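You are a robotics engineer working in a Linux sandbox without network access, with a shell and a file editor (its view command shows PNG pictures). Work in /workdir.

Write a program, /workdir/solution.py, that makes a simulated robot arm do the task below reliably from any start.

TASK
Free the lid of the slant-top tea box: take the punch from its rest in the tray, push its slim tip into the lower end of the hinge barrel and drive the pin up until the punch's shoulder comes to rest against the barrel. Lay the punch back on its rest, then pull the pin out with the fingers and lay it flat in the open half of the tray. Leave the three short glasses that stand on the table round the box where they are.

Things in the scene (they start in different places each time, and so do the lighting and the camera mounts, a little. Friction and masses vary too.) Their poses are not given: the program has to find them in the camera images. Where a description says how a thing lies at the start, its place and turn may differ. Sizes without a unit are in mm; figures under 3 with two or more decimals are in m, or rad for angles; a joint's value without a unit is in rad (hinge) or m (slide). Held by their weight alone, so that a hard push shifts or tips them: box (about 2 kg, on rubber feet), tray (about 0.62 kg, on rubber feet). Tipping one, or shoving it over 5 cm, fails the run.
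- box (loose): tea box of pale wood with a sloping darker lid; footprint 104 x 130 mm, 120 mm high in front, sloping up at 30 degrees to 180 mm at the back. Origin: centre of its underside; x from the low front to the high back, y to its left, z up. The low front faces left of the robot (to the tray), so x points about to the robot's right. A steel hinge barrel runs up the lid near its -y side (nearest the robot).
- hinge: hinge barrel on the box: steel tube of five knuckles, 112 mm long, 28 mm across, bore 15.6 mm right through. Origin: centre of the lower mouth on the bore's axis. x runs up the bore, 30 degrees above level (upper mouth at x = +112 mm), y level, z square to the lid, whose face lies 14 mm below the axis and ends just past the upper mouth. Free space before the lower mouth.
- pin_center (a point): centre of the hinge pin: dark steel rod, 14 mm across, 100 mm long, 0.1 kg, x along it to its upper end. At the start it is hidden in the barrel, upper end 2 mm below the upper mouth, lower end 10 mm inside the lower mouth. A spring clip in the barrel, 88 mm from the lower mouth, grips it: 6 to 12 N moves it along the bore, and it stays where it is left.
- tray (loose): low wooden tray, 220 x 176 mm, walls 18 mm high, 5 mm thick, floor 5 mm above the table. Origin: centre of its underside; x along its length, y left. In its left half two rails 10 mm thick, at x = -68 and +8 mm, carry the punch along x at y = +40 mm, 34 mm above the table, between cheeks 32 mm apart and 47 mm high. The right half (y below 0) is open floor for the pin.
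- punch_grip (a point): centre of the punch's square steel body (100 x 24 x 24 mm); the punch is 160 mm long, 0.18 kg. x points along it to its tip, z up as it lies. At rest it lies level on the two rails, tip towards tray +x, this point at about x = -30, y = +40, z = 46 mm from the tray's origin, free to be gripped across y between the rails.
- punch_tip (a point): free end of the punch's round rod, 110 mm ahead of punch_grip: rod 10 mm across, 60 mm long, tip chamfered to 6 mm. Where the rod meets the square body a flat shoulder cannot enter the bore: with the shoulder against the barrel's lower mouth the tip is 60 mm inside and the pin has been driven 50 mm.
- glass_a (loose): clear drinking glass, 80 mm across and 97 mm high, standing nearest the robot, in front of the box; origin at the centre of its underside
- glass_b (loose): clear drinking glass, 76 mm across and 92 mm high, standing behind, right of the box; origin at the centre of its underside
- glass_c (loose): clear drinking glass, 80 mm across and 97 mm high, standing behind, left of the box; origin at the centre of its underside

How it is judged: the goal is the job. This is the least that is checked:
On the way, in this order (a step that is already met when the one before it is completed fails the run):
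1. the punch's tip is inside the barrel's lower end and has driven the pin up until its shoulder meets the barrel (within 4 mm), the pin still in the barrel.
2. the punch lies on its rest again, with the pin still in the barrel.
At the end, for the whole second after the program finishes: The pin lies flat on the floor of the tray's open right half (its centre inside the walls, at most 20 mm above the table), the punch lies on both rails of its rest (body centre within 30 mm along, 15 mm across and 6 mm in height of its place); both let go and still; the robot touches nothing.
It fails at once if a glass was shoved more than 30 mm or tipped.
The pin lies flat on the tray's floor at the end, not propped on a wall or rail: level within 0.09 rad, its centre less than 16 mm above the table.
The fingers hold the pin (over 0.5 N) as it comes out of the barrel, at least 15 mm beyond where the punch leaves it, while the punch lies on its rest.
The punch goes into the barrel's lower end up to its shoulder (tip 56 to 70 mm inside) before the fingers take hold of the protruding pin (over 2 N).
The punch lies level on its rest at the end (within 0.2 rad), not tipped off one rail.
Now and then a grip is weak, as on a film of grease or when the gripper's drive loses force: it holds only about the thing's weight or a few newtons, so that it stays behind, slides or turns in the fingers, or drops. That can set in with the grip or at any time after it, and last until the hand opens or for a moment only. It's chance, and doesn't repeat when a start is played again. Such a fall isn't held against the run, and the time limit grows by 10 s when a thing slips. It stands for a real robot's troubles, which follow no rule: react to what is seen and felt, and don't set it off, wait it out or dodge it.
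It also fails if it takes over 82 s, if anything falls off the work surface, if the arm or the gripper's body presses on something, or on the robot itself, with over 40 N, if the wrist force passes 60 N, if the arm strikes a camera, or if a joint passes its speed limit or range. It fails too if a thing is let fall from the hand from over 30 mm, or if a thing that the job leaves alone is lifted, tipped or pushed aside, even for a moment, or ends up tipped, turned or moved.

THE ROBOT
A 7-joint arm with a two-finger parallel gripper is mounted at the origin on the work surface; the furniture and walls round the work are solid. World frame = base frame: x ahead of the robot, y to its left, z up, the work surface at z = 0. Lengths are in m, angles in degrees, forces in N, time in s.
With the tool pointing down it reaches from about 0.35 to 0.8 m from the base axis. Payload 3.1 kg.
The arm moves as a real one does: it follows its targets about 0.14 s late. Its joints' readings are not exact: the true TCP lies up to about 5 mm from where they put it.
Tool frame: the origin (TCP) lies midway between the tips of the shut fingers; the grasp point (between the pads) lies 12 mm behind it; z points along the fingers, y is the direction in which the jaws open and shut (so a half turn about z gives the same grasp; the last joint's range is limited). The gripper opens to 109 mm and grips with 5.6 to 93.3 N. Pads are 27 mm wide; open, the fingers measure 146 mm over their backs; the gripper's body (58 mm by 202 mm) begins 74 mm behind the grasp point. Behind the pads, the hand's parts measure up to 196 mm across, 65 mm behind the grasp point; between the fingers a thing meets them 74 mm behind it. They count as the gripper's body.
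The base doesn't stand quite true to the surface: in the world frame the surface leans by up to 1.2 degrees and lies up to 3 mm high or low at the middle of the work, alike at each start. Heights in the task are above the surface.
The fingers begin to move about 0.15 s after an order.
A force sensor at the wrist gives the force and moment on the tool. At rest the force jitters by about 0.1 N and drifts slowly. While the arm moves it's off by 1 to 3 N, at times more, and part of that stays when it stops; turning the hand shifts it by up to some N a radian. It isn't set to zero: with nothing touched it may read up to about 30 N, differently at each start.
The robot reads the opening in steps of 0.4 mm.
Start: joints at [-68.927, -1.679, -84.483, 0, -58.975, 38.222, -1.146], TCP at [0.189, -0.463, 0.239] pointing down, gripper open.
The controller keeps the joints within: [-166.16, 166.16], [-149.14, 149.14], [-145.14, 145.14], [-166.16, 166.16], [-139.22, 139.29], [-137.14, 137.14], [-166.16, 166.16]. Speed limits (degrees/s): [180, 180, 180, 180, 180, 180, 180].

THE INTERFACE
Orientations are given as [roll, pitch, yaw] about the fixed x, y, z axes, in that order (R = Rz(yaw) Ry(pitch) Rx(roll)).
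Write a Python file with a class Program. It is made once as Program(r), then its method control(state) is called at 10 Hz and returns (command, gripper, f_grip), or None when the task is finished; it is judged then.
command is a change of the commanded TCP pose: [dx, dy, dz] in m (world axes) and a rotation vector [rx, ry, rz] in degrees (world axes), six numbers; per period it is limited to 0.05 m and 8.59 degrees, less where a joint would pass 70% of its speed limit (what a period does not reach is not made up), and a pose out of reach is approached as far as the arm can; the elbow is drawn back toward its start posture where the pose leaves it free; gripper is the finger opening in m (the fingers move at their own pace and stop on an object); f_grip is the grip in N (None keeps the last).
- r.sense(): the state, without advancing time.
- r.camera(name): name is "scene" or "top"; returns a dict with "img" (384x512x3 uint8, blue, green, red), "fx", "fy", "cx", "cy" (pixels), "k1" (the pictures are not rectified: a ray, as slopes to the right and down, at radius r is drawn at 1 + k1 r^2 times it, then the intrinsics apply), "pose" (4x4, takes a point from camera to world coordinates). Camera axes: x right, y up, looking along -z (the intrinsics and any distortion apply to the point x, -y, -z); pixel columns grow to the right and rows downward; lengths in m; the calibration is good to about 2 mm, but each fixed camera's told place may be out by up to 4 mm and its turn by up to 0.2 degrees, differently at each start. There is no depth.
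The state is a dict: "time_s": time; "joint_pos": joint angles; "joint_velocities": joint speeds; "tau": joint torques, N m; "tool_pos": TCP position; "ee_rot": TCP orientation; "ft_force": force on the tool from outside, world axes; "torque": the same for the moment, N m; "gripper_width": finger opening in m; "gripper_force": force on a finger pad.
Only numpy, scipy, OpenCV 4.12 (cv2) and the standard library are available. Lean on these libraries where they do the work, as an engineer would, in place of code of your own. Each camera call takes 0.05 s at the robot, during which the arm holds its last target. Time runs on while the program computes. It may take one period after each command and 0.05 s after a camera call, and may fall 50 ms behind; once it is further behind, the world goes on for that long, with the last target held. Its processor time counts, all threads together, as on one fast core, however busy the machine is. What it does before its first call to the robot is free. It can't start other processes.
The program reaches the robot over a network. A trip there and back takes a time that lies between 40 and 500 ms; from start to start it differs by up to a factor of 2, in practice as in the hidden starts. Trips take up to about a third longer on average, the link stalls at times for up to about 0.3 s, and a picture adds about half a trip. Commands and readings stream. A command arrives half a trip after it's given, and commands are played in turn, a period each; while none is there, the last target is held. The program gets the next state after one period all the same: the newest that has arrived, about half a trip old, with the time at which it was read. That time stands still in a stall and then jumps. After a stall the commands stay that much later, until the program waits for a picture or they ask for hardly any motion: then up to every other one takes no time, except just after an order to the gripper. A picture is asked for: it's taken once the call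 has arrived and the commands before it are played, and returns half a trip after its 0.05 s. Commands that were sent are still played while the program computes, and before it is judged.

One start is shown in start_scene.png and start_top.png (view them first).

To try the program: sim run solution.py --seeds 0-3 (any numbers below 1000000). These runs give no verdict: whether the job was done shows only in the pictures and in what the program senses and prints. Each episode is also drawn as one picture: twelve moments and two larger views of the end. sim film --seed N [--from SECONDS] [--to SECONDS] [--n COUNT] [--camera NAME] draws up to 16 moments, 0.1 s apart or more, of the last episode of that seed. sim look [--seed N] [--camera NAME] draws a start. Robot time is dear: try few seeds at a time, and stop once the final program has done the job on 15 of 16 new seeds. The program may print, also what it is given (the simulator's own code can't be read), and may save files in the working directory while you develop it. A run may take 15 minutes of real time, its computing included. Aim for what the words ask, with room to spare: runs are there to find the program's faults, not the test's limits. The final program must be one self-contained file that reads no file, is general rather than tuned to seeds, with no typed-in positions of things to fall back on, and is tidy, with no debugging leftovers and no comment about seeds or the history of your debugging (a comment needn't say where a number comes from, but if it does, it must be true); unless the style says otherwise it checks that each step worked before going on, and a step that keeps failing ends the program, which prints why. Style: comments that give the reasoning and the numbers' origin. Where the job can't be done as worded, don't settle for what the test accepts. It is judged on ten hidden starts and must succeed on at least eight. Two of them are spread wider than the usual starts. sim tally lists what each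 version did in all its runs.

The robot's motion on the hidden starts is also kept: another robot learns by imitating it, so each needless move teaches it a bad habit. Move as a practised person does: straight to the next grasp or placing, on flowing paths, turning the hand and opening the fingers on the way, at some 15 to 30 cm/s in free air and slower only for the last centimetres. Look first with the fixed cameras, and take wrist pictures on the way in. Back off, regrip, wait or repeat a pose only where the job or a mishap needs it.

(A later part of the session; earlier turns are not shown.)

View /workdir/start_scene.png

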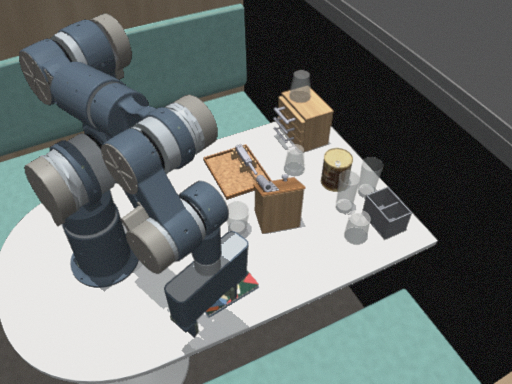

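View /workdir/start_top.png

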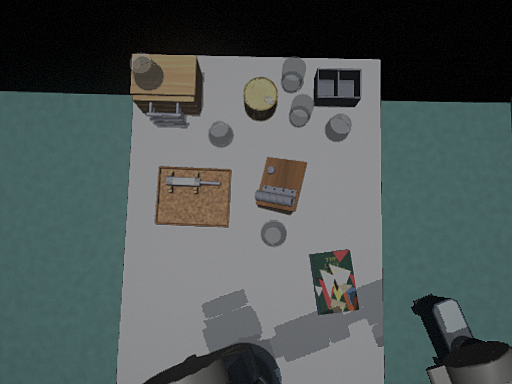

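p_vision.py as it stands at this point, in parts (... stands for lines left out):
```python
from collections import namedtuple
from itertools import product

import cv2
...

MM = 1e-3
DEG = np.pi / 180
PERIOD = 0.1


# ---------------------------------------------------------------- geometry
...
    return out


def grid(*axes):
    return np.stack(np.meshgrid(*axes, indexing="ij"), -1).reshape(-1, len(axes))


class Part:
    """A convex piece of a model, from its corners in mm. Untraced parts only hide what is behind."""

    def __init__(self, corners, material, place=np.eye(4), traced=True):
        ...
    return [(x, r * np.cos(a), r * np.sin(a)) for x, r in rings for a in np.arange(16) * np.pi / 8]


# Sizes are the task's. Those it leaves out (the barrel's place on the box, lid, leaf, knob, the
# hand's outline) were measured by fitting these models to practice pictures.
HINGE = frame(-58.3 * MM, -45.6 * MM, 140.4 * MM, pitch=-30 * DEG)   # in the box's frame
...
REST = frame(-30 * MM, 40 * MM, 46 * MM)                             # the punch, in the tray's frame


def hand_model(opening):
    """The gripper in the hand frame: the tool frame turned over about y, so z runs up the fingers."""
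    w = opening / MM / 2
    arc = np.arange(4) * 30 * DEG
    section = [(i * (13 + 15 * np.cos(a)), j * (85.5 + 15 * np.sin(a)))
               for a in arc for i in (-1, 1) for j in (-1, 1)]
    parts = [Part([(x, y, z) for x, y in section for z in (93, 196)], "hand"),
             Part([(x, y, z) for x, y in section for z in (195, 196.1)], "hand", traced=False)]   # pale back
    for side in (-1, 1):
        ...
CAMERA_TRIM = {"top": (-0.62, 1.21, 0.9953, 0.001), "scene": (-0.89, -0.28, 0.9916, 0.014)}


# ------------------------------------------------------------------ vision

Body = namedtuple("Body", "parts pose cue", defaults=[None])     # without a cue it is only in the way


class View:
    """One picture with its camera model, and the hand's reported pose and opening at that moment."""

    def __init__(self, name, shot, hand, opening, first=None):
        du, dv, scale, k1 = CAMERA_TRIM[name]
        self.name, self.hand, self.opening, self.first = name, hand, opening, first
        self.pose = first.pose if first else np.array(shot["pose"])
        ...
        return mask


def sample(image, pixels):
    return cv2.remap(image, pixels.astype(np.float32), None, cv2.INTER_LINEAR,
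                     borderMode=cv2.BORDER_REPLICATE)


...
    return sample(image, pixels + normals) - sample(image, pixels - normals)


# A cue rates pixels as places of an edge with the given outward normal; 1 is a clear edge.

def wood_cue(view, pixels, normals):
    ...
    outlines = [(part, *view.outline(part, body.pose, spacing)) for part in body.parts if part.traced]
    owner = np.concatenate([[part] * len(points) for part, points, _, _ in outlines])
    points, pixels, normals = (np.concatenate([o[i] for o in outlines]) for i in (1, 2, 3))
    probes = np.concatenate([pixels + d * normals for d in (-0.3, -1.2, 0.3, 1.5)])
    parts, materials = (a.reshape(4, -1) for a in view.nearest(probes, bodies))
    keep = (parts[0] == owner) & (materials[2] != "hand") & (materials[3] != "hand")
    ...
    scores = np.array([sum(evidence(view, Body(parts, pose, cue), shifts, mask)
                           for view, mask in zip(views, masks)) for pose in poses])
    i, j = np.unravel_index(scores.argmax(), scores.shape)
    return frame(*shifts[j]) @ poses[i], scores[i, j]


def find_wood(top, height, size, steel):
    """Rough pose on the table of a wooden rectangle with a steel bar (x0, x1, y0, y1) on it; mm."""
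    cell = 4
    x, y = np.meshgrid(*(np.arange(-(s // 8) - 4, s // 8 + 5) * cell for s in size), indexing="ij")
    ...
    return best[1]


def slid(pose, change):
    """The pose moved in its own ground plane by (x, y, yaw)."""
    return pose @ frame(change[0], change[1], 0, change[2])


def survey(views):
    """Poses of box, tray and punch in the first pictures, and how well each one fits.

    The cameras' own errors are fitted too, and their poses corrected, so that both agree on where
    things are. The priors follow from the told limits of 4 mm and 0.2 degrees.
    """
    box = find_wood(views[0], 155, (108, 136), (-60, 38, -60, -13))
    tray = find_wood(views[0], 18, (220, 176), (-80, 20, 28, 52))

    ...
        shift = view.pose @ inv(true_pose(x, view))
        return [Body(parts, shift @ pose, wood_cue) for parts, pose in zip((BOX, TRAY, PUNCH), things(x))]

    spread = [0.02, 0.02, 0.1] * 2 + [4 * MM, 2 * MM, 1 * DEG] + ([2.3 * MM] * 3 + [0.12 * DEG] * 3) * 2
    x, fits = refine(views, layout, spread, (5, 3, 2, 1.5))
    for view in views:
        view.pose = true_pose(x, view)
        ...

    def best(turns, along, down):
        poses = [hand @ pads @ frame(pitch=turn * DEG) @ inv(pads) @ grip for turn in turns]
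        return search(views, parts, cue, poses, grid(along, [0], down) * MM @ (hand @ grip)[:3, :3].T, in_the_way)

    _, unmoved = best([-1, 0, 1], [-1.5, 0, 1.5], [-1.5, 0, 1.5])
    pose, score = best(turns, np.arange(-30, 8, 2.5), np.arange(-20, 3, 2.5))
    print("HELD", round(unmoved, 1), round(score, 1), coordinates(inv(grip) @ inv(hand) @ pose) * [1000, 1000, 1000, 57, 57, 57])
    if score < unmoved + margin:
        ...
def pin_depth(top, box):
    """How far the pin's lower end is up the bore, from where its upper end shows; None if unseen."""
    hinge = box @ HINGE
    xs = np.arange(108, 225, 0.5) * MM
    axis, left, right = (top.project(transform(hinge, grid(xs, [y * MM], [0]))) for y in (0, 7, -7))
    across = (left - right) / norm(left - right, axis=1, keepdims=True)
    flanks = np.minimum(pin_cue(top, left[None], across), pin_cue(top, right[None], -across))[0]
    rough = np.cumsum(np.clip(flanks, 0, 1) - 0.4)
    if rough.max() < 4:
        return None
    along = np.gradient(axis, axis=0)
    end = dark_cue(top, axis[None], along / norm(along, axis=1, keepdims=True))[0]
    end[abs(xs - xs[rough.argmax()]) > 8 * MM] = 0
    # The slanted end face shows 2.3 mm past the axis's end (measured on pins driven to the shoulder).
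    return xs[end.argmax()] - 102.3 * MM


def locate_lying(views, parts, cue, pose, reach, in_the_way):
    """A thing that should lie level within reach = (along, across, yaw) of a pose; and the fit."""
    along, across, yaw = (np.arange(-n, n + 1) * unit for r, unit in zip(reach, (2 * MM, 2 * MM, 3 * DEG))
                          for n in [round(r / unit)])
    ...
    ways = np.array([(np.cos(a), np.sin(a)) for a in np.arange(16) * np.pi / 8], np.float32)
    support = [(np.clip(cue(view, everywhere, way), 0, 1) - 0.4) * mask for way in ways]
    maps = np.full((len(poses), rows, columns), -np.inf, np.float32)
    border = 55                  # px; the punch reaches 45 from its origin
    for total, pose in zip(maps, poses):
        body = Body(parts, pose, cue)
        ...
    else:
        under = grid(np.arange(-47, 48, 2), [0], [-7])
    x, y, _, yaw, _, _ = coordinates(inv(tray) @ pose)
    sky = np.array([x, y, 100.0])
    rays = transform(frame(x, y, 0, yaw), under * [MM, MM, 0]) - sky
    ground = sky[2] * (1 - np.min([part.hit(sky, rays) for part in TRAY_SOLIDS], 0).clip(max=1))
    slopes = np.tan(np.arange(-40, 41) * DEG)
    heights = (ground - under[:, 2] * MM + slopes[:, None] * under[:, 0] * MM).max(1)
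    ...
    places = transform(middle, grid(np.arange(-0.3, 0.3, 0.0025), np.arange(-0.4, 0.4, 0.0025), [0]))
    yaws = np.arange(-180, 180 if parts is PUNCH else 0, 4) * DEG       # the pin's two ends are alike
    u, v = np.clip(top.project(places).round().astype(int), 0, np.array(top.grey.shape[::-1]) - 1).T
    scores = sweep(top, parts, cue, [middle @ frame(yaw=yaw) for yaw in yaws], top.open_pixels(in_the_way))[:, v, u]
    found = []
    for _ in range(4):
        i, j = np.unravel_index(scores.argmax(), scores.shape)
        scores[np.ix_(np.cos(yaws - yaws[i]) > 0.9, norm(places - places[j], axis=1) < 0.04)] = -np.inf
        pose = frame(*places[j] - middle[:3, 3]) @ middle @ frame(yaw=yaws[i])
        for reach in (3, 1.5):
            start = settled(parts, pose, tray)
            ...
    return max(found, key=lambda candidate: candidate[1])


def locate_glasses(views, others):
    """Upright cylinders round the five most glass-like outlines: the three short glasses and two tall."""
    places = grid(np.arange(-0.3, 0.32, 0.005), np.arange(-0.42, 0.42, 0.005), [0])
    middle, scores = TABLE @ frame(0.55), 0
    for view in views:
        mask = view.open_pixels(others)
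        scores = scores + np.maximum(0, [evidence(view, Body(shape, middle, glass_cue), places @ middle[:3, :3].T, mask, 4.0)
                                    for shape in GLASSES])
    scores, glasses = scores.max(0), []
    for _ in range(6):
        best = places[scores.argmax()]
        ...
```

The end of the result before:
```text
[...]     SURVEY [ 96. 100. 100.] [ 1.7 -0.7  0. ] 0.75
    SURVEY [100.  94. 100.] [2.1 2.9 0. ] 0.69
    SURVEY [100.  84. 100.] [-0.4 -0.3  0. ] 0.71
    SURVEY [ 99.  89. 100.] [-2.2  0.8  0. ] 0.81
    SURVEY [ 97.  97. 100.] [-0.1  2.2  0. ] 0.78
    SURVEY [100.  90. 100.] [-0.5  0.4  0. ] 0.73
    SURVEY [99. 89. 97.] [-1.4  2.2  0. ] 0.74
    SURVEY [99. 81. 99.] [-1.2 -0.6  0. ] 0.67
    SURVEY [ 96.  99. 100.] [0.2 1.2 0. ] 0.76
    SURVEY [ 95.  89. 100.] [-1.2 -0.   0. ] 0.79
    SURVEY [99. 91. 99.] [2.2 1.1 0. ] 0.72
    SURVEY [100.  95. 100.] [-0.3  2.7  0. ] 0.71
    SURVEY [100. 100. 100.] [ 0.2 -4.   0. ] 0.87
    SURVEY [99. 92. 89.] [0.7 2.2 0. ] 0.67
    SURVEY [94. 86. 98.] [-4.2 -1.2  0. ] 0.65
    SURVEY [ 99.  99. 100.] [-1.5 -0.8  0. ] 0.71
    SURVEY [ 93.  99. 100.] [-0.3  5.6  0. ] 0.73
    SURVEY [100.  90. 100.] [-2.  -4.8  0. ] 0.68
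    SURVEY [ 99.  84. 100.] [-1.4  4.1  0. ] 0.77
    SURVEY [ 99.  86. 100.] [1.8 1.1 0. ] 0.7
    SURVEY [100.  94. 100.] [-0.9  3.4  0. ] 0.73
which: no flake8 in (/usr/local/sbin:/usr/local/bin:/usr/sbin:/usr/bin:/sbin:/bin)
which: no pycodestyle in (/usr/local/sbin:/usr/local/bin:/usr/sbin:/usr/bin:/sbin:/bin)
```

```bash
cd /workdir && cp p_vision.py p_vision.bak && cp p_task.py p_task.bak && python - <<'E'
import re
from ed import ed
for f in ('p_vision.py','p_task.py'):
    s=open(f).read()
    s=re.sub(r'(?m)^ *print\("(SURVEY|HAND|HELD|LYING|FALLEN|GLASS|ROOM|PUSHED|   %\.2f).*\n','',s)
    open(f,'w').write(s)

ed('p_vision.py',
("from collections import namedtuple\n",'''"""Drives the hinge pin of the tea box up with the punch, pulls it out and lays both in the tray.

The plan:
 1. One picture from each fixed camera gives box, tray and punch, by fitting outlines of models.
 2. The punch is carried to just before the barrel. A second look there measures the hand against the
    box, which takes out the arm's and the cameras' errors: they exceed the bore's 2.8 mm of play.
 3. It is pushed in by feel. Sight and force must both show that the shoulder has met the barrel.
 4. The punch is laid back and seen to rest; the pin is pulled, laid down and seen to lie still.
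A grip that goes weak shows in the fingers' force and opening, or in the pictures. The thing is then
laid down, or looked for if it fell, and taken afresh. A step that keeps failing ends the program.

"Measured" means measured in practice runs; other sizes are the task's. Units are m, rad and N, except
that models and lists of offsets are written in mm.
"""
from collections import namedtuple
'''),
("PERIOD = 0.1\n","PERIOD = 0.1                 # s between calls of control()\n"),
("def grid(*axes):\n",'''def slid(pose, change):
    """The pose moved in its own ground plane by (x, y, yaw)."""
    return pose @ frame(change[0], change[1], 0, change[2])


def raised(pose, height):
    return frame(z=height) @ pose


def grid(*axes):
    """All combinations of the values, one to a row."""
'''),
(('''def slid(pose, change):
    """The pose moved in its own ground plane by (x, y, yaw)."""
    return pose @ frame(change[0], change[1], 0, change[2])


def survey''','(views):'),'def survey'),
("class Part:\n","# ------------------------------------------------------------------ models\n\nclass Part:\n"),
(("# Sizes are the task's. Those","def hand_model"),
'''# What the task leaves out (the barrel's place on the box, lid, leaf, knob, the hand's outline) was
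# measured in pictures, as was the last millimetre or so of the box and barrel.
HINGE = frame(-58.3 * MM, -45.6 * MM, 140.4 * MM, pitch=-30 * DEG)       # in the box's frame
BOX = [Part([(x, y, z) for x in (-51, 51) for y in (-64, 64) for z in (0, 146 + x * 30 / 51)], "wood"),
       Part(product((-5.8, 116.2), (-22.7, 113.4), (-19.3, -14)), "wood", HINGE),        # lid
       Part(rod((0, 14.4), (112, 14.4)), "steel", HINGE),                                # barrel
       Part(product((4.2, 109.2), (0, 33.2), (-14, -12)), "steel", HINGE),               # leaf
       Part(product((12, 36), (64, 88), (-14, 8)), "steel", HINGE, traced=False)]        # knob
PUNCH = [Part(product((-50, 50), (-12, 12), (-12, 12)), "steel"),
         Part(rod((50, 5), (108, 5), (110, 3)), "steel")]
PIN = [Part(rod((-50, 7), (50, 7)), "steel")]

# The cameras need only the tray's outline; the fingers and fallen things need its solid pieces.
TRAY = [Part(product((-110, 110), (-88, 88), (0, 18)), "wood")]
TRAY_FLOOR = Part(product((-110, 110), (-88, 88), (-50, 5)), "wood")
TRAY_RIDGES = [Part(product(*extent), "wood") for extent in (
    [((x - 2.5, x + 2.5), (-88, 88), (0, 18)) for x in (-107.5, 107.5)]                   # walls
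    + [((-110, 110), (y - 2.5, y + 2.5), (0, 18)) for y in (-85.5, 85.5)]
    + [((x - 5, x + 5), y, (0, z)) for x in (-68, 8)                                      # rails and cheeks
       for y, z in (((24, 56), 34), ((14, 24), 47), ((56, 66), 47))])]
REST = frame(-30 * MM, 40 * MM, 46 * MM)                                 # the punch, in the tray's frame

# A glass tapers, and may stand either way up. The room kept for it is 2 mm more than the largest.
UPRIGHT = frame(pitch=-90 * DEG)
GLASSES = [[Part(rod((0, foot), (95, rim)), "glass", UPRIGHT)] for foot, rim in ((30, 39), (39, 30))]
GLASS_ROOM = Part(rod((0, 42), (99, 42)), "glass", UPRIGHT)


'''),
(("    parts = [Part([(x, y, z) for x, y in section for z in (93","# ------------------------------------------------------------------ vision"),
'''    parts = [Part([(x, y, z) for x, y in section for z in (93, 196)], "hand"),                    # body
             Part([(x, y, z) for x, y in section for z in (195, 196.1)], "hand", traced=False)]   # pale back
    for side in (-1, 1):
        parts.append(Part(product((-14, 14), (side * (w + 9.5), side * (w + 17.2)), (0, 82)), "hand"))  # finger
        parts.append(Part(product((-14, 14), (side * (w + 0.5), side * (w + 10)), (0, 43)), "hand"))    # pad
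    slides = max(w + 46, 54)
    parts.append(Part(product((-22, 22), (-slides, slides), (77, 93)), "hand", traced=False))
    parts.append(Part(product((-26, 26), (-26, 26), (190, 320)), "hand", traced=False))           # wrist
    return parts


def hand_points(opening):
    """Points over the hand's fingers, slides and body, for checking its clearance."""
    w = opening / MM / 2
    fingers = grid([-14, 0, 14], [-w - 18, -w - 9, -w, w, w + 9, w + 18], [0, 12, 25, 45, 70])
    slides = grid([-22, 22], [-w - 46, w + 46], [77])
    body = grid([-29, 0, 29], np.linspace(-101, 101, 11), [86, 130, 196])
    return np.vstack([fingers, slides, body]) * MM


# These two come from one joint fit to practice pictures of many starts and to touches of the fingertips:
# the work surface in the world frame, which is alike at each start, and for each camera the
# corrections to its told centre (px), focal length (a factor) and k1.
TABLE = frame(0.55, 0, -1.1 * MM, pitch=-0.61 * DEG, roll=0.15 * DEG) @ frame(-0.55)
CAMERA_TRIM = {"top": (-0.62, 1.21, 0.9953, 0.001), "scene": (-0.89, -0.28, 0.9916, 0.014)}


'''),
('''    """One picture with its camera model, and the hand's reported pose and opening at that moment."""''',
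'''    """One picture with its camera model, and the hand's reported pose and opening at that moment.

    `first` is the same camera's first view, whose corrected pose and colour balance it takes over.
    """'''),
("def sample(image, pixels):\n",'def sample(image, pixels):\n    """The image read between its pixels."""\n'),
("# A cue rates pixels as places of an edge with the given outward normal; 1 is a clear edge.",
 "# A cue rates pixels as places of an edge with the given outward normal. Each is scaled so that a\n# clear edge gives about 1 or more."),
("    probes = np.concatenate(","    # What the model shows just inside and just outside tells whether an edge is to be expected.\n    probes = np.concatenate("),
("def find_wood(top, height, size, steel):\n","# ---------------------------------------------------------- finding things\n\ndef find_wood(top, height, size, steel):\n"),
("    box = find_wood(views[0], 155,","    # Seen from above, the box is its lid with the hinge on it, and the tray has the punch on it.\n    box = find_wood(views[0], 155,"),
("    spread = [0.02, 0.02, 0.1] * 2 + [4 * MM, 2 * MM, 1 * DEG] + ([2.3 * MM] * 3 + [0.12 * DEG] * 3) * 2\n",
 "    spread = ([0.02, 0.02, 0.1] * 2 + [4 * MM, 2 * MM, 1 * DEG]              # box, tray, punch on its rest\n              + ([2.3 * MM] * 3 + [0.12 * DEG] * 3) * 2)                     # cameras\n"),
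('''        return search(views, parts, cue, poses, grid(along, [0], down) * MM @ (hand @ grip)[:3, :3].T, in_the_way)
''','''        shifts = grid(along, [0], down) * MM @ (hand @ grip)[:3, :3].T
        return search(views, parts, cue, poses, shifts, in_the_way)
'''),
("    pose, score = best(turns,","    # Pushing slides it backward and its weight slides it down, so the search leans those ways.\n    pose, score = best(turns,"),
("    xs = np.arange(108, 225, 0.5) * MM\n","    # The flanks show roughly how far the pin sticks out; the edge across its end then says exactly.\n    xs = np.arange(108, 225, 0.5) * MM\n"),
("    if rough.max() < 4:\n","    if rough.max() < 4:                  # under 3 mm of pin\n"),
("    # The slanted end face shows 2.3 mm past the axis's end (measured on pins driven to the shoulder).",
 "    # The pin is 100 mm long, and its slanted end shows 2.3 mm further (measured on fully driven pins)."),
('of a pose; and the fit."""','of a pose; evidence and fit."""'),
("    border = 55                  # px; the punch reaches 45 from its origin","    border = 55                  # px; more than the punch reaches from its origin"),
("for part in TRAY_SOLIDS], 0).clip(max=1))","for part in [TRAY_FLOOR, *TRAY_RIDGES]], 0).clip(max=1))"),
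("    sky = np.array([x, y, 100.0])\n","    sky = np.array([x, y, 100.0])        # rays from this high are as good as vertical\n"),
("    scores = sweep(top, parts, cue, [middle @ frame(yaw=yaw) for yaw in yaws], top.open_pixels(in_the_way))[:, v, u]\n",
 "    poses = [middle @ frame(yaw=yaw) for yaw in yaws]\n    scores = sweep(top, parts, cue, poses, top.open_pixels(in_the_way))[:, v, u]\n"),
("@ middle @ frame(yaw=yaws[i])","@ poses[i]"),
(("def locate_glasses","    scores, glasses = scores.max(0)"),
'''def locate_glasses(views, others):
    """Poses of the six most glass-like outlines: the three short glasses, and room for look-alikes."""
    places = grid(np.arange(-0.3, 0.32, 0.005), np.arange(-0.42, 0.42, 0.005), [0])
    middle, scores = TABLE @ frame(0.55), 0
    for view in views:
        mask, shifts = view.open_pixels(others), places @ middle[:3, :3].T
        seen = [evidence(view, Body(shape, middle, glass_cue), shifts, mask, 4.0) for shape in GLASSES]
        scores = scores + np.maximum(seen, 0)
'''),
)

ed('p_task.py',
(("TURN = 60 * DEG ","class Arm:"),
'''TURN = 60 * DEG                                           # per s; a third of the joints' limit
FIRM, EASY, LIGHT = 60.0, 15.0, 6.0                       # grip: to work with, on the way down, to let settle


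'''),
("    def pose(self):\n",'    def pose(self):\n        """Where the hand is."""\n'),
("    def aim(self):\n",'    def aim(self):\n        """Where it has been sent."""\n'),
("    def force(self, samples):\n",'    def force(self, samples):\n        """Mean of the last readings. The sensor has an offset, so only differences are of use."""\n'),
("        self.forces = self.forces[-29:] + [np.array(state[\"ft_force\"])]","        self.forces = self.forces[-29:] + [np.array(state[\"ft_force\"])]          # the last 3 s"),
("        zero = np.median(self.forces, 0)         # over 3 s, so that a brief contact before does not count",
 "        zero = np.median(self.forces, 0)         # a median, so that a brief contact before does not count"),
("    def release(self, opening):\n",'    def release(self, opening):\n        """Opens the fingers, and goes on as soon as they are 3 mm clear on each side."""\n'),
(("def hand_points(opening):","# --------------------------------------------------------------------- job"),""),
(("# What differs between the two things","class Program:"),
'''# What differs between the two things that are handled. In mm: `balance` is where along x the weight
# acts (the punch's rod moves it 6 mm forward), so that even a weak grip there does not turn;
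# `offsets` are other places to grip, and `depths` go from the fingertips to the axis, best first.
Thing = namedtuple("Thing", "name parts cue width opening balance offsets depths")
THE_PUNCH = Thing("punch", PUNCH, steel_cue, 24 * MM, 50 * MM, 6, (0, -8, 8, -20, 20, -32), (20, 14, 9, 6))
THE_PIN = Thing("pin", PIN, pin_cue, 14 * MM, 34 * MM, 0, (0, -12, 12, -24, 24, -36, 36), (7, 4.5))

TIP = frame(110 * MM)                        # in the punch's frame
PIN_START, PIN_DRIVEN = 10 * MM, 60 * MM     # depth of the pin's lower end in the bore
PAST = 2.3 * MM                              # aimed this far on: contact was measured at about 61 mm
HOVER = (-26 * MM, 20 * MM)                  # the tip before and above the mouth, clear in both pictures
ROCK_LEVER = 0.169                           # from the bore's line to the box's rear edge
PIN_BED = frame(-8 * MM, -38 * MM, 12 * MM)  # the pin in the tray: the open fingers clear wall and rails
PARK = frame(0.38, 0.34, 0.25, -90 * DEG)    # a place for the hand from which the arm leaves the work in view
TRIES = 6                                    # more would not fit into the time


'''),
("class Program:\n",'class Program:\n    """The job as one generator of commands, so that it reads in the order in which it is done."""\n\n'),
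("        self.box = self.tray = None\n","        self.box = self.tray = None  # poses\n"),
("        print(\"Done at %.1f s.\" % self.arm.state[\"time_s\"])\n","        self.note(\"done\")\n"),
("    def persist(self, what, one_round):\n",'    def persist(self, what, one_round):\n        """Repeats a round until it has seen its own success."""\n'),
("    def look(self, *names):\n",'    def look(self, *names):\n        """Views from the named cameras, or from both."""\n'),
("            if fit < 0.5:            # good fits reach 0.8 or more, wrong ones stay under 0.1","            if fit < 0.5:            # good fits were measured at 0.8 or more"),
("        # centred. In practice runs the error at the work was 1.8 and 0.5 mm more than seen here.","        # centred. At the work the error was measured to be 1.8 and 0.5 mm more than seen here."),
("    def check_hand(self, views):\n",'    def check_hand(self, views):\n        """Measures the hand in the same pictures as the box, so that their errors cancel."""\n'),
("        # Seen where it belongs, it scored 24 or more in each view and fitted 0.87 or better.","        # A thing in its place was measured to score 25 or more in a view, and to fit 0.85 or better."),
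('''        """Clears the view and finds a thing that is not where it should be."""''',
 '''        """Clears the view and finds a thing that is not where it should be. None: the pin is in the barrel."""'''),
("            self.glasses = locate_glasses(list(self.first.values()), [Body(BOX, self.box), Body(TRAY, self.tray)])",
 "            self.glasses = locate_glasses(self.first.values(), [Body(BOX, self.box), Body(TRAY, self.tray)])"),
("            if score < 22:\n","            if score < 22:           # true finds were measured at 48 or more\n"),
("        lifted[2], end[2] = max(start[2], 0.125), max(end[2], 0.125)\n","        lifted[2], end[2] = max(start[2], 0.125), max(end[2], 0.125)              # the glasses are 97 mm high\n"),
("for part in TRAY_SOLIDS[1:]]","for part in TRAY_RIDGES]"),
(("            hand = pose @ frame((thing.balance","        best = (-np.inf, None)"),
'''            hand = pose @ frame((thing.balance + offset) * MM, 0, 0, flip, tilt * DEG) @ frame(z=-depth * MM)
            yaw = np.arctan2(hand[1, 0], hand[0, 0])
            if abs(yaw - bearing) < 145 * DEG:           # the last joint turns 166 degrees each way
                cost = abs(offset) + abs(tilt) + 2 * (thing.depths[0] - depth) + abs(yaw - yaw_now)
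                options.append((cost, hand))
        # Take the cheapest that has 6 mm of room all the way down, or else the one with the most.
'''),
(("            ground = min(transform(inv(TABLE)","                continue"),
'''            over_table, over_floor = transform(inv(TABLE), low)[:, 2], TRAY_FLOOR.gap(transform(inv(self.tray), low))
            if min(over_table.min(), over_floor.min()) < 1.5 * MM:
'''),
("    def take(self, thing, pose):\n",'    def take(self, thing, pose):\n        """Goes to a thing that lies loose, setting the fingers on the way, and grasps it."""\n'),
("        arm, reach = self.arm, (30 * MM, 4 * MM, 0)\n","        arm, reach = self.arm, (30 * MM, 4 * MM, 0)      # the cheeks leave it 4 mm to each side\n"),
("        return self.driven and self.punch_rests()\n",
'''        if self.punch_rests():
            self.note("the punch lies on its rest")
        return self.driven and self.punch_rests()
'''),
("    def tip_at(self, depth, y=0.0, z=0.0):\n",'    def tip_at(self, depth, y=0.0, z=0.0):\n        """The hand pose that lines the punch up with the bore, its tip this far inside."""\n'),
("        if self.punch_rests():\n            legs = [(raised(arm.aim(), 15 * MM), NEAR)","        if self.punch_rests():       # straight up out of the cheeks; from elsewhere, round to the box's front\n            legs = [(raised(arm.aim(), 15 * MM), NEAR)"),
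("        yield from arm.wait(2)\n        views = self.look()\n        self.check_hand(views)","        yield from arm.wait(2)       # the arm trails its target, and must stand for the pictures\n        views = self.look()\n        self.check_hand(views)"),
("                self.driven = True\n","                self.driven = True\n                self.note(\"the shoulder is against the barrel, the pin %.1f mm up the bore\" % (self.pin_at / MM))\n"),
("            top_speed = 0.03 if","            # Slowest while the tip enters and meets the pin, and easing to a creep at the end.\n            top_speed = 0.03 if"),
("            if reached < 3 * MM and (-force[0] > 2.2 or norm(force) > 4):\n","            if reached < 3 * MM and (-force[0] > 2.2 or norm(force) > 4):        # too soon to be the pin\n"),
("            if norm(force) > 15:\n                break","            if norm(force) > 15:                 # three times what the pin takes\n                break"),
("            elif reached > self.pin_at + 14 * MM:\n","            elif reached > self.pin_at + 14 * MM:                                # no pin felt: look\n"),
("    def lay_punch(self, legs):\n",'    def lay_punch(self, legs):\n        """Follows the legs, goes on to the rest and lets go there, looking first if the grip was in doubt."""\n'),
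("            if arm.aim()[2, 3] - resting()[2, 3] < 30 * MM and norm(arm.aim()[:2, 3] - resting()[:2, 3]) < 10 * MM:\n",
 "            off = arm.aim()[:3, 3] - rest[:3, 3]\n            if off[2] < 30 * MM and norm(off[:2]) < 10 * MM:\n"),
(("    def pin_round(self):","            yield from self.lay_pin(legs)"),
'''    def pin_round(self):
        """Brings the pin to the tray from wherever it is: in the barrel, fallen or still in the fingers."""
        arm, reach = self.arm, (40 * MM, 42 * MM, 24 * DEG)      # it may roll across the open half
        try:
            if self.pin_at and not arm.held_width:
                legs = yield from self.pull_pin()
            else:
                if not arm.held_width:
                    yield from self.take(THE_PIN, self.pin)
                legs = self.route(self.holding(self.tray @ PIN_BED))
'''),
(("        return self.pin is not None and self.pin_in_bed()","    def watch_pin"),
'''        if self.pin is None:
            return False
        x, y, z = transform(inv(self.tray) @ self.pin, PIN_ENDS).T
        # Both ends are inside the walls and down on the floor, and its middle is in the right half.
        in_bed = all(abs(x) < 105 * MM) and all(y > -83 * MM) and all(z < 15 * MM) and y.mean() < -4 * MM
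        if in_bed:
            self.note("the pin lies in the tray at x = %.0f, y = %.0f mm" % (x.mean() / MM, y.mean() / MM))
        return in_bed

'''),
("PIN_START, PIN_DRIVEN =","PIN_ENDS = [(-50 * MM, 0, 0), (50 * MM, 0, 0)]\nPIN_START, PIN_DRIVEN ="),
("        yield from self.arm.move((self.arm.aim() @ frame(z=50 * MM), NEAR), (hinge @ frame(60 * MM, 0, 60 * MM), FREE))",
 "        yield from self.arm.move((self.arm.aim() @ frame(z=50 * MM), NEAR),\n                                 (hinge @ frame(60 * MM, 0, 60 * MM), FREE))"),
("        if transform(inv(self.box), arm.aim()[:3, 3])[0] < -0.1:\n","        if transform(inv(self.box), arm.aim()[:3, 3])[0] < -0.1:         # from the tray: up, then over the barrel\n"),
("    def lay_pin(self, legs):\n",'    def lay_pin(self, legs):\n        """Follows the legs, looks how the pin sits, lays it on the tray\'s floor and draws the hand up."""\n'),
("        bed = self.holding(self.tray @ PIN_BED @ frame(z=2.5 * MM))\n","        # The fingertips end level with the pin's underside, and were measured to touch 1 mm early.\n        bed = self.holding(self.tray @ PIN_BED @ frame(z=2.5 * MM))\n"),
("        ends = transform(bed @ self.grip, [[-0.05, 0, 0], [0.05, 0, 0]]) - transform(bed, level[:3, 3] * [0, 0, 1])\n",
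 "        ends = transform(bed @ self.grip, PIN_ENDS) - transform(bed, level[:3, 3] * [0, 0, 1])    # from the pads\n"),
(("            length, outward = norm(low)","            legs = [(raised(arc[0]"),
'''            length, along = norm(low), self.tray[:3, 0]
            outward = along * (np.sign(low @ along) if abs(low[2]) < 0.98 * length else -1)
            arc = [frame(*outward * length * (1 - np.cos(a))) @ raised(bed, (length - 9 * MM) * np.sin(a))
                   for a in np.linspace(np.arcsin(-low[2] / length), 0.2, 5)]
'''),
)
open('solution.py','w').write(open('p_vision.py').read().rstrip('\n')+'\n\n\n'+open('p_task.py').read().lstrip('\n').rstrip('\n')+'\n')
E
pyflakes solution.py; awk 'length>118{print FILENAME": "FNR": "length}' solution.py; wc solution.py; grep -n 'print' solution.py; sed -n '/^# -* motion/,$p' solution.py
```

```text
 1290  9060 65960 solution.py
824:            print("Giving up:", why)
841:        print("%.1f s: %s" % (self.arm.state["time_s"], text))
# ------------------------------------------------------------------ motion

class Failed(Exception):
    """The job cannot go on."""


class Mishap(Exception):
    """A step went wrong in a way that a fresh look and another try may mend."""


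START = (0.189, -0.463, 0.239)       # the commanded start; the arm sags 12 mm from it until it first moves
TOOL_TO_HAND = frame(pitch=np.pi)
FREE, NEAR, CLOSE, CREEP = 0.27, 0.13, 0.045, 0.012       # m/s: in free air down to the last millimetres
TURN = 60 * DEG                                           # per s; a third of the joints' limit
FIRM, EASY, LIGHT = 60.0, 15.0, 6.0                       # grip: to work with, on the way down, to let settle


class Arm:
    """Turns wanted hand poses into commands. Its moves are generators that yield one command a period.

    Poses are given as the cameras see them; `error` is the seen pose of the hand less the reported one.
    """

    def __init__(self, state):
        self.state = state
        self.forces = [state["ft_force"]]
        self.target = frame(*START, yaw=coordinates(self.reported(state))[3])
        self.pace = np.zeros(6)      # change of the target's coordinates in the last period
        self.error = np.zeros(6)
        self.opening, self.squeeze = state["gripper_width"], FIRM
        self.held_width = None       # the opening while something is held
        self.doubt = False           # whether the held thing may have moved in the fingers

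    @staticmethod
    def reported(state):
        return frame(*state["tool_pos"], *np.radians(state["ee_rot"])[::-1]) @ TOOL_TO_HAND

    def update(self, state):
        self.state = state
        self.forces = self.forces[-29:] + [np.array(state["ft_force"])]          # the last 3 s

    def pose(self):
        """Where the hand is."""
        return nudged(self.reported(self.state), self.error)

    def aim(self):
        """Where it has been sent."""
        return nudged(self.target, self.error)

    def force(self, samples):
        """Mean of the last readings. The sensor has an offset, so only differences are of use."""
        return np.mean(self.forces[-samples:], 0)

    def weak(self):
        """Whether the drive has lost force, or the fingers have slid onto a thinner part."""
        return (self.state["gripper_force"] < 0.88 * self.squeeze
                or self.state["gripper_width"] < (self.held_width or 0) - 3 * MM)

    def send(self, pose=None):
        """One period towards the pose (None: stay), watching over what the fingers hold."""
        goal = self.target if pose is None else nudged(pose, -self.error)
        turn = Rotation.from_matrix(goal[:3, :3] @ self.target[:3, :3].T).as_rotvec(degrees=True)
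        command = np.r_[goal[:3, 3] - self.target[:3, 3], turn]
        self.pace, self.target = coordinates(goal) - coordinates(self.target), goal
        yield command, self.opening, self.squeeze
        if self.held_width:
            self.doubt |= self.weak()
            if self.state["gripper_width"] < 5 * MM:
                self.held_width = None
                raise Mishap("the fingers lost their hold")

    def wait(self, periods):
        for _ in range(periods):
            yield from self.send()

    def path(self, legs, blend):
        """Poses, a period apart, along (pose, speed) legs.

        Smoothing the timed polyline over `blend` periods rounds its corners and eases start and
        stop. Yaw is never wrapped, which keeps the last joint within its range.
        """
        points = np.array([coordinates(pose) for pose in [self.aim()] + [pose for pose, _ in legs]])
        points[0] += self.pace * (blend - 1) / 2         # a hand under way carries on without a jerk
        steps = np.diff(points, axis=0)
        spans = np.maximum(norm(steps[:, :3], axis=1) / [speed for _, speed in legs],
                           norm(steps[:, 3:], axis=1) / TURN)
        times = np.r_[0, np.cumsum(spans + 1e-6)]
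        count = int(np.ceil(times[-1] / PERIOD))
        ticks = np.arange(2 - blend, count + blend)
        samples = interp1d(times, points, axis=0)(np.clip(ticks / count, 0, 1) * times[-1])
        samples += np.minimum(ticks, 0)[:, None] * self.pace
        window = np.hanning(blend + 2)[1:-1, None]
        return [frame(*row) for row in convolve(samples, window / window.sum(), "valid", "direct")]

    def move(self, *legs, blend=6, limit=20.0, watch=None):
        """Follows the legs, calling watch() each period. Backs off if the force rises by `limit`."""
        zero = np.median(self.forces, 0)         # a median, so that a brief contact before does not count
        for pose in self.path(legs, blend):
            yield from self.send(pose)
            if watch:
                watch()
            if norm(self.force(1) - zero) > limit:
                yield from self.back_off()
                raise Mishap("the hand met something")

    def back_off(self):
        """Takes back the lead that the target has over the hand, at once, and rises a little."""
        blocked = self.pose()
        for pose in np.linspace(coordinates(self.aim()), coordinates(blocked), 4)[1:]:
            yield from self.send(frame(*pose))
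        yield from self.send()
        for pose in self.path([(raised(blocked, 30 * MM), NEAR)], 3):
            yield from self.send(pose)
        self.doubt = True

    def grasp(self, width):
        """Shuts the fingers on a thing of this width."""
        self.opening, self.squeeze = 0.0, FIRM
        limp = 0
        for _ in range(20):
            yield from self.send()
            gap = self.state["gripper_width"]
            limp += gap < width + 2 * MM
            if not self.weak() or limp > 4:          # a sound grip builds up within a period
                break
        if not width - 3 * MM < gap < 1.45 * width:          # a square is 1.41 times wider askew
            raise Mishap("the fingers missed")
        if self.weak():
            raise Mishap("the grip is weak")
        self.held_width, self.doubt = gap, False

    def release(self, opening):
        """Opens the fingers, and goes on as soon as they are 3 mm clear on each side."""
        clear = self.state["gripper_width"] + 6 * MM
        self.held_width, self.opening = None, opening
        for _ in range(20):
            yield from self.send()
            if self.state["gripper_width"] > min(clear, opening - 2 * MM):
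                return
        raise Failed("the fingers do not open")


class Give:
    """Keeps a rod off the wall of the bore: a force across it is answered by a step aside.

    A step is smaller than the play in the bore, and the next waits out the 0.4 s between command
    and felt effect, so it cannot ring.
    """

    def __init__(self, size):
        self.size, self.offset, self.pause = size, np.zeros(3), 0

    def feel(self, force):
        across = force * [0, 1, 1]
        self.pause -= 1
        if self.pause <= 0 and norm(across) > 2.2:       # moving alone gives up to about 1.5 N
            self.offset += self.size * across / norm(across)
            self.pause = 4


# --------------------------------------------------------------------- job

# What differs between the two things that are handled. In mm: `balance` is where along x the weight
# acts (the punch's rod moves it 6 mm forward), so that even a weak grip there does not turn;
# `offsets` are other places to grip, and `depths` go from the fingertips to the axis, best first.
Thing = namedtuple("Thing", "name parts cue width opening balance offsets depths")
THE_PUNCH = Thing("punch", PUNCH, steel_cue, 24 * MM, 50 * MM, 6, (0, -8, 8, -20, 20, -32), (20, 14, 9, 6))
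THE_PIN = Thing("pin", PIN, pin_cue, 14 * MM, 34 * MM, 0, (0, -12, 12, -24, 24, -36, 36), (7, 4.5))

TIP = frame(110 * MM)                        # in the punch's frame
PIN_ENDS = [(-50 * MM, 0, 0), (50 * MM, 0, 0)]
PIN_START, PIN_DRIVEN = 10 * MM, 60 * MM     # depth of the pin's lower end in the bore
PAST = 2.3 * MM                              # aimed this far on: contact was measured at about 61 mm
HOVER = (-26 * MM, 20 * MM)                  # the tip before and above the mouth, clear in both pictures
ROCK_LEVER = 0.169                           # from the bore's line to the box's rear edge
PIN_BED = frame(-8 * MM, -38 * MM, 12 * MM)  # the pin in the tray: the open fingers clear wall and rails
PARK = frame(0.38, 0.34, 0.25, -90 * DEG)    # a place for the hand from which the arm leaves the work in view
TRIES = 6                                    # more would not fit into the time


class Program:
    """The job as one generator of commands, so that it reads in the order in which it is done."""

    def __init__(self, robot):
        self.robot = robot
        self.arm = Arm(robot.sense())
        self.first = {}              # the first view from each camera
        self.box = self.tray = None  # poses
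        self.glasses = []            # looked for only if something has fallen
        self.punch = self.pin = None     # poses while they lie loose
        self.driven = False          # whether the shoulder has met the barrel
        self.pin_at = PIN_START      # None once the pin is out of the barrel
        self.grip = None             # pose of the held thing in the hand frame
        self.taken = None            # reported hand pose at the last grasp
        self.steps = self.job()

    def control(self, state):
        self.arm.update(state)
        try:
            return next(self.steps, None)
        except Failed as why:
            print("Giving up:", why)
            return None

    def job(self):
        self.look_over_table()
        yield from self.persist("driving the pin and laying the punch back", self.punch_round)
        yield from self.persist("bringing the pin to the tray", self.pin_round)
        self.note("done")

    def persist(self, what, one_round):
        """Repeats a round until it has seen its own success."""
        for _ in range(TRIES):
            if (yield from one_round()):
                return
        raise Failed("%s failed %d times" % (what, TRIES))

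    def note(self, text):
        print("%.1f s: %s" % (self.arm.state["time_s"], text))

    # ---- looking

    def look(self, *names):
        """Views from the named cameras, or from both."""
        views = []
        for name in names or ("top", "scene"):
            shot = self.robot.camera(name)
            state = self.robot.sense()
            self.arm.update(state)
            views.append(View(name, shot, Arm.reported(state), state["gripper_width"], self.first.get(name)))
        return views

    def in_the_way(self, view):
        return [Body(BOX, self.box), hand_body(view, self.arm.error)]

    def look_over_table(self):
        views = self.look()
        (self.box, self.tray, self.punch), fits = survey(views)
        for name, fit in zip(("box", "tray", "punch"), fits):
            if fit < 0.5:            # good fits were measured at 0.8 or more
                raise Failed("the %s is not to be seen" % name)
        self.first = {view.name: view for view in views}
        # The hand in these pictures shows most of the cameras' shared error, so the first grasp is
        # centred. At the work the error was measured to be 1.8 and 0.5 mm more than seen here.
        error, fit = locate_hand(views, np.zeros(6), 3 * MM, [])
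        if fit > 0.5:
            self.arm.error[:2] = error[:2] + [1.8 * MM, 0.5 * MM]

    def check_hand(self, views):
        """Measures the hand in the same pictures as the box, so that their errors cancel."""
        error, fit = locate_hand(views, self.arm.error * [1, 1, 0, 0, 0, 0], 2 * MM, [Body(BOX, self.box)])
        if fit > 0.5:
            self.arm.error = error

    def check_grip(self, views, thing, turns):
        """Looks how the thing sits in the fingers; true if it has slipped."""
        # The rod's own shadow was seen to win up to 8 pixels of outline for a wrong pose.
        seen = locate_held(views, self.arm.error, thing.parts, thing.cue, self.grip, turns,
                           9 if self.arm.doubt else 13, [Body(BOX, self.box)])
        slipped, self.grip = seen is not self.grip, seen
        if slipped:
            self.note("the %s has slipped in the fingers" % thing.name)
        return slipped

    def see_lying(self, views, thing, place, reach):
        """The thing's pose if it lies level near the place, or None."""
        pose, score, fit = locate_lying(views, thing.parts, thing.cue, place, reach, self.in_the_way(views[-1]))
        # A thing in its place was measured to score 25 or more in a view, and to fit 0.85 or better.
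        return pose if score > 18 * len(views) and fit > 0.7 else None

    def search_table(self, thing, place, reach):
        """Clears the view and finds a thing that is not where it should be. None: the pin is in the barrel."""
        yield from self.arm.move(*self.route(PARK))
        yield from self.arm.wait(2)
        views = self.look()
        self.box, self.tray, _ = relocate(views, self.arm.error, self.box, self.tray)
        if not self.glasses:
            self.glasses = locate_glasses(self.first.values(), [Body(BOX, self.box), Body(TRAY, self.tray)])
        if thing is THE_PIN and self.pin_at:
            self.pin_at = pin_depth(views[0], self.box)
            if self.pin_at:
                return None
        pose = self.see_lying(views, thing, self.tray @ place, reach)
        if pose is None:
            pose, score = locate_fallen(views, thing.parts, thing.cue, self.tray, self.in_the_way(views[-1]))
            if score < 22:           # true finds were measured at 48 or more
                raise Failed("the fallen %s is not to be seen" % thing.name)
        return pose

    # ---- getting about

    def route(self, goal):
        """Legs to a point above the goal, higher than the glasses and over the box where it is near."""
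        start, end = coordinates(self.arm.aim()), coordinates(goal)
        if norm(end[:2] - start[:2]) < 25 * MM and abs(end[3] - start[3]) < 15 * DEG:
            return [(frame(*end[:2], max(start[2], end[2]), *end[3:]), NEAR)]
        lifted = start.copy()
        lifted[2], end[2] = max(start[2], 0.125), max(end[2], 0.125)              # the glasses are 97 mm high
        line = np.linspace(lifted, end, 41)
        over_box = line[norm(line[:, :2] - self.box[:2, 3], axis=1) < 0.2]        # box 85 + punch 110 mm
        over_box[:, 2] = np.maximum(over_box[:, 2], 0.25)        # the driven pin ends 0.225 m up
        return [(frame(*point), FREE) for point in (lifted, *over_box[:1], *over_box[-1:], end)]

    def plan_grasp(self, thing, pose):
        """The best hand pose for picking the thing up: deep, at its balance point and clear of the rest."""
        solids = [(part, self.box) for part in BOX] + [(part, self.tray) for part in TRAY_RIDGES]
< truncated lines 310-396 >
...G

    def tip_at(self, depth, y=0.0, z=0.0):
        """The hand pose that lines the punch up with the bore, its tip this far inside."""
        # The rod has 2.8 mm of play, but the body clears the lid's lip by only 2 mm: aim 0.4 mm high.
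        return self.holding(self.box @ HINGE @ frame(depth, y, z + 0.4 * MM) @ inv(TIP))

    def tip_depth(self):
        return (inv(self.box @ HINGE) @ self.arm.pose() @ self.grip @ TIP)[0, 3]

    def drive(self):
        """Lines the punch up by eye and pushes. Returns the legs that take it away from the barrel."""
        arm = self.arm
        if self.punch_rests():       # straight up out of the cheeks; from elsewhere, round to the box's front
            legs = [(raised(arm.aim(), 15 * MM), NEAR), (raised(arm.aim(), 65 * MM), FREE)]
        else:
            legs = self.route(self.holding(self.box @ frame(-0.21, HINGE[1, 3], 0.14)))
        yield from arm.move(*legs, (self.tip_at(HOVER[0], z=HOVER[1]), FREE))
        yield from arm.wait(2)       # the arm trails its target, and must stand for the pictures
        views = self.look()
        self.check_hand(views)
        self.infer_grip(self.punch)
        before = self.grip
        if self.check_grip(views, THE_PUNCH, np.arange(-15, 46, 2.5)):
            arm.doubt = True
        x, _, _, _, pitch, _ = coordinates(inv(before) @ self.grip)
        # Past these limits the fingers would come near the box, or hold little of the punch.
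        if arm.weak() or abs(x) > 15 * MM or abs(pitch) > 15 * DEG or self.grip[2, 3] < 2 * MM:
            self.note("the grip is not good enough to push with")
            return []
        if self.grip is not before:
            yield from arm.move((self.tip_at(HOVER[0], z=HOVER[1]), NEAR), blend=3)
        give = Give(1.5 * MM)
        yield from self.push_home(give)
        return [(self.tip_at(-14 * MM, *give.offset[1:]), 0.09), (self.tip_at(-30 * MM, z=30 * MM), NEAR)]

    def push_home(self, give):
        """Pushes in strokes, with a look after each. One stroke does it unless something gives way."""
        arm, axis = self.arm, (self.box @ HINGE)[:3, 0]
        zero, pushes = arm.force(3), []
        depth, goal, may_miss = HOVER[0], PIN_DRIVEN + PAST, True
        for _ in range(5):
            depth, missed = yield from self.stroke(depth, goal, zero, give, pushes)
            if missed:
                self.note("the tip missed the bore")
                arm.doubt = True
                if not may_miss or arm.weak():
                    return
                # A slip too small to see is downward, and the bore takes the tip within 4.8 mm.
                depth, may_miss, self.grip = -8 * MM, False, frame(z=-6.5 * MM) @ self.grip
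                yield from arm.move((self.tip_at(depth, z=-6.5 * MM), 0.08), (self.tip_at(depth), CLOSE), blend=3)
                yield from arm.wait(1)
                continue
            yield from arm.wait(2)
            views = self.look()
            self.box, self.tray, rock = relocate(views, arm.error, self.box, self.tray)
            was_at, self.pin_at = self.pin_at, pin_depth(views[0], rocked(self.box, rock)) or self.pin_at
            rise = (zero - arm.force(2)) @ axis - np.median(pushes or [np.inf])
            # The pin is read to about 1 mm. The shoulder shows as 1.1 to 2.3 N more than the sliding
            # pin took (measured), or by rocking the box, or in that the pin goes no further.
            nearly = PIN_DRIVEN - 2.4 * MM
            if self.pin_at > nearly and (rise > 0.7 or rock > 0.5 * DEG or was_at > nearly):
                self.driven = True
                self.note("the shoulder is against the barrel, the pin %.1f mm up the bore" % (self.pin_at / MM))
                return
            # The hand's travel that reached neither the pin nor the box's rocking was lost in the fingers.
            touching = depth - rock * ROCK_LEVER
            lost = touching - self.pin_at
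            if lost > 12 * MM or arm.weak() or self.pin_at < min(was_at + 2 * MM, nearly):
                self.note("the pin does not follow the hand")
                arm.doubt = True
                self.grip = self.grip @ frame(-max(lost, 0))
                return
            goal = touching + max(PIN_DRIVEN - self.pin_at, 1 * MM) + PAST
            if rock > 1 * DEG:
                # Rubbing has rocked the box: let it down, and go on a little higher.
                depth = touching - 4 * MM
                yield from arm.move((self.tip_at(depth, *give.offset[1:]), CLOSE), blend=3)
                yield from arm.wait(1)
                give.offset[2] += 1.2 * MM

    def stroke(self, depth, goal, zero, give, pushes):
        """Feeds the tip from depth to goal, by feel. Returns where it stopped and whether it missed.

        The pin slides at 2.5 to 4.5 N and the box rocks back at about 5 N (both measured), so the
        force tells little but where contact begins. It is collected in `pushes`; on the way in, an
        odd one ends the stroke early for a look.
        """
        arm, speed, felt = self.arm, 0.0, False
        axes, entering = (self.box @ HINGE)[:3, :3], depth < 0
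        while depth < goal - 1e-6:
            # Slowest while the tip enters and meets the pin, and easing to a creep at the end.
            top_speed = 0.03 if depth < -8 * MM else 0.022 if depth < PIN_START + 2 * MM else 0.04
            speed = min(speed + 0.012, top_speed, max(CREEP, (goal - depth) / 0.3))
            depth = min(depth + speed * PERIOD, goal)
            lift = HOVER[1] * np.sin(np.pi / 2 * np.clip((depth + 8 * MM) / (HOVER[0] + 8 * MM), 0, 1)) ** 2
            yield from arm.send(self.tip_at(depth, give.offset[1], give.offset[2] + lift))
            force, reached = (arm.force(2) - zero) @ axes, self.tip_depth()
            if reached > 0:
                give.feel(force)
            if reached < 3 * MM and (-force[0] > 2.2 or norm(force) > 4):        # too soon to be the pin
                yield from arm.send()
                return depth, True
            if norm(force) > 15:                 # three times what the pin takes
                break
            if not entering:
                continue
            if felt:
                pushes.append(-force[0])
                odd = len(pushes) >= 4 and not 1.8 < np.mean(pushes[-3:]) < 5.0
                if (odd or arm.weak()) and goal - depth > 8 * MM:
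                    break
            elif -force[0] > 1.5:
                # Feeling the pin far from where it is means that the punch has slid along the fingers.
                felt, off = True, reached - 1.5 * MM - self.pin_at
                if abs(off) > 4 * MM and arm.doubt:
                    goal += np.clip(off, -8 * MM, 8 * MM)
            elif reached > self.pin_at + 14 * MM:                                # no pin felt: look
                break
        return depth, False

    def lay_punch(self, legs):
        """Follows the legs, goes on to the rest and lets go there, looking first if the grip was in doubt."""
        arm = self.arm

        def resting():
            # If the fingers sit far along the body, shift it so that they pass between the cheeks.
            along = inv(self.grip)[0, 3]
            return self.holding(self.tray @ REST @ frame(np.clip(along, -15 * MM, 15 * MM) - along))

        def ease():
            # A light grip lets a punch that sits askew settle on both rails, and caps the force.
            off = arm.aim()[:3, 3] - rest[:3, 3]
            if off[2] < 30 * MM and norm(off[:2]) < 10 * MM:
                arm.squeeze = LIGHT + 2

        legs = legs + [(raised(resting(), 60 * MM), FREE)]
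        if arm.doubt:
            yield from arm.move(*legs)
            yield from arm.wait(2)
            self.check_grip(self.look(), THE_PUNCH, np.arange(-40, 61, 2.5))
            legs = [(raised(resting(), 50 * MM), NEAR)]
        rest = resting()
        yield from arm.move(*legs, (raised(rest, 22 * MM), NEAR), (raised(rest, 4 * MM), CLOSE),
                            (raised(rest, 0.3 * MM), CREEP), limit=28.0, watch=ease)
        yield from arm.release(THE_PUNCH.opening)

    # ---- the pin

    def pin_round(self):
        """Brings the pin to the tray from wherever it is: in the barrel, fallen or still in the fingers."""
        arm, reach = self.arm, (40 * MM, 42 * MM, 24 * DEG)      # it may roll across the open half
        try:
            if self.pin_at and not arm.held_width:
                legs = yield from self.pull_pin()
            else:
                if not arm.held_width:
                    yield from self.take(THE_PIN, self.pin)
                legs = self.route(self.holding(self.tray @ PIN_BED))
            yield from self.lay_pin(legs)
        except Mishap as why:
            self.note(why)
            if arm.held_width:
                return False
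            yield from arm.release(THE_PIN.opening)
            if self.pin_at and (yield from self.pin_stayed()):
                return False
            self.pin = None
        else:
            self.pin = yield from self.watch_pin(reach)
        if self.pin is None:
            self.pin = yield from self.search_table(THE_PIN, PIN_BED, reach)
        if self.pin is None:
            return False
        x, y, z = transform(inv(self.tray) @ self.pin, PIN_ENDS).T
        # Both ends are inside the walls and down on the floor, and its middle is in the right half.
        in_bed = all(abs(x) < 105 * MM) and all(y > -83 * MM) and all(z < 15 * MM) and y.mean() < -4 * MM
        if in_bed:
            self.note("the pin lies in the tray at x = %.0f, y = %.0f mm" % (x.mean() / MM, y.mean() / MM))
        return in_bed

    def watch_pin(self, reach):
        """The pin's pose in the tray once it has stopped rolling, or None if it is not there."""
        last = None
        for _ in range(20):
            pin = self.see_lying(self.look("scene"), THE_PIN, self.tray @ PIN_BED, reach)
            if pin is None or (last is not None and abs((inv(last) @ pin)[1, 3]) < 1.2 * MM):
                break
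            last = pin
            yield from self.arm.wait(3)
        return pin

    def pin_stayed(self):
        """Draws the hand back over the barrel, out of the top camera's way, and looks for the pin in it."""
        hinge = self.box @ HINGE
        if coordinates(inv(hinge) @ self.arm.aim())[0] < 60 * MM:
            return False
        yield from self.arm.move((self.arm.aim() @ frame(z=50 * MM), NEAR),
                                 (hinge @ frame(60 * MM, 0, 60 * MM), FREE))
        yield from self.arm.wait(2)
        self.pin_at = pin_depth(self.look("top")[0], self.box)
        return self.pin_at is not None

    def pull_pin(self):
        """Grasps the pin's end and draws it out along the bore. Returns the legs that clear the box."""
        arm, hinge = self.arm, self.box @ HINGE
        # As near the pin's middle as leaves 7 mm between pads and barrel. Out here the hand was
        # measured to sit 0.8 mm to the right of where it does before the mouth.
        hold = max(133 * MM, self.pin_at + 50 * MM)
        self.grip = frame(self.pin_at + 50 * MM - hold, 0, THE_PIN.depths[0] * MM)

        def at(travel, y=0.0, z=0.0):
            return hinge @ frame(hold + travel, y + 0.8 * MM, z - THE_PIN.depths[0] * MM)

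        arm.opening = 40 * MM
        legs = [(at(0, z=45 * MM), FREE), (at(0, z=14 * MM), NEAR), (at(0), CLOSE)]
        if transform(inv(self.box), arm.aim()[:3, 3])[0] < -0.1:         # from the tray: up, then over the barrel
            legs = [(raised(arm.aim(), 50 * MM), FREE), (hinge @ frame(20 * MM, 0, 65 * MM), FREE)] + legs
        yield from arm.move(*legs, limit=8.0)
        zero = arm.force(3)
        yield from arm.grasp(THE_PIN.width)

        # The clip lets go when the pin's end passes 88 mm and the barrel ends at 112 mm. If the clip
        # is felt to hold on longer, the pin has slid in the fingers and needs that much more travel.
        give, speed, travel = Give(0.5 * MM), 0.0, 0.0
        goal = 112 * MM - self.pin_at
        while travel < goal:
            speed = min(speed + 0.015, 0.05)
            travel += speed * PERIOD
            yield from arm.send(at(travel, *give.offset[1:]))
            force, reached = (arm.force(2) - zero) @ hinge[:3, :3], (inv(at(0)) @ arm.pose())[0, 3]
            give.feel(force)
            if -force[0] > 2.2:
                goal = max(goal, min(reached + 20 * MM, 145 * MM - self.pin_at))
            if norm(force) > 15:
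                yield from arm.send()
                yield from arm.move((at(0), CLOSE), blend=3, limit=40.0)
                arm.held_width = None
                raise Mishap("the pin jams")
        if arm.doubt:
            travel = 145 * MM - self.pin_at          # out even if only its very end is still held
        aside = give.offset[1:]
        # Up 88 mm: even if the pin swings down in the fingers, it clears the barrel on the way back.
        return [(at(travel + 22 * MM, *aside), 0.07), (at(travel + 22 * MM, z=88 * MM), FREE),
                (hinge @ frame(15 * MM, 0, 81 * MM), FREE)]

    def lay_pin(self, legs):
        """Follows the legs, looks how the pin sits, lays it on the tray's floor and draws the hand up."""
        arm = self.arm
        # The fingertips end level with the pin's underside, and were measured to touch 1 mm early.
        bed = self.holding(self.tray @ PIN_BED @ frame(z=2.5 * MM))
        # High enough for the pin to hang straight down, as it may if the grip was weak.
        yield from arm.move(*legs, (raised(bed, 90 * MM), FREE))
        self.pin_at = None
        yield from arm.wait(1)
        level = self.grip
        self.check_grip(self.look("scene"), THE_PIN, np.arange(-95, 96, 5))
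        ends = transform(bed @ self.grip, PIN_ENDS) - transform(bed, level[:3, 3] * [0, 0, 1])    # from the pads
        low, self.grip = ends[ends[:, 2].argmin()], level
        legs = [(raised(bed, 20 * MM), 0.17)]
        if low[2] < -15 * MM:
            # One end hangs: stand it on the floor, then swing the hand down about it, so that the
            # pin turns back level in the eased fingers.
            length, along = norm(low), self.tray[:3, 0]
            outward = along * (np.sign(low @ along) if abs(low[2]) < 0.98 * length else -1)
            arc = [frame(*outward * length * (1 - np.cos(a))) @ raised(bed, (length - 9 * MM) * np.sin(a))
                   for a in np.linspace(np.arcsin(-low[2] / length), 0.2, 5)]
            legs = [(raised(arc[0], 10 * MM), NEAR)] + [(pose, CLOSE) for pose in arc]

        def ease():
            arm.squeeze = LIGHT if arm.aim()[2, 3] - bed[2, 3] < max(25 * MM, 10 * MM - low[2]) else EASY

        yield from arm.move(*legs, (raised(bed, 3 * MM), CLOSE), (bed, CREEP), limit=28.0, watch=ease)
        yield from arm.wait(1)
        yield from arm.release(28 * MM)
        yield from arm.move((bed @ frame(z=15 * MM), NEAR), (raised(bed, 80 * MM), FREE))
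```

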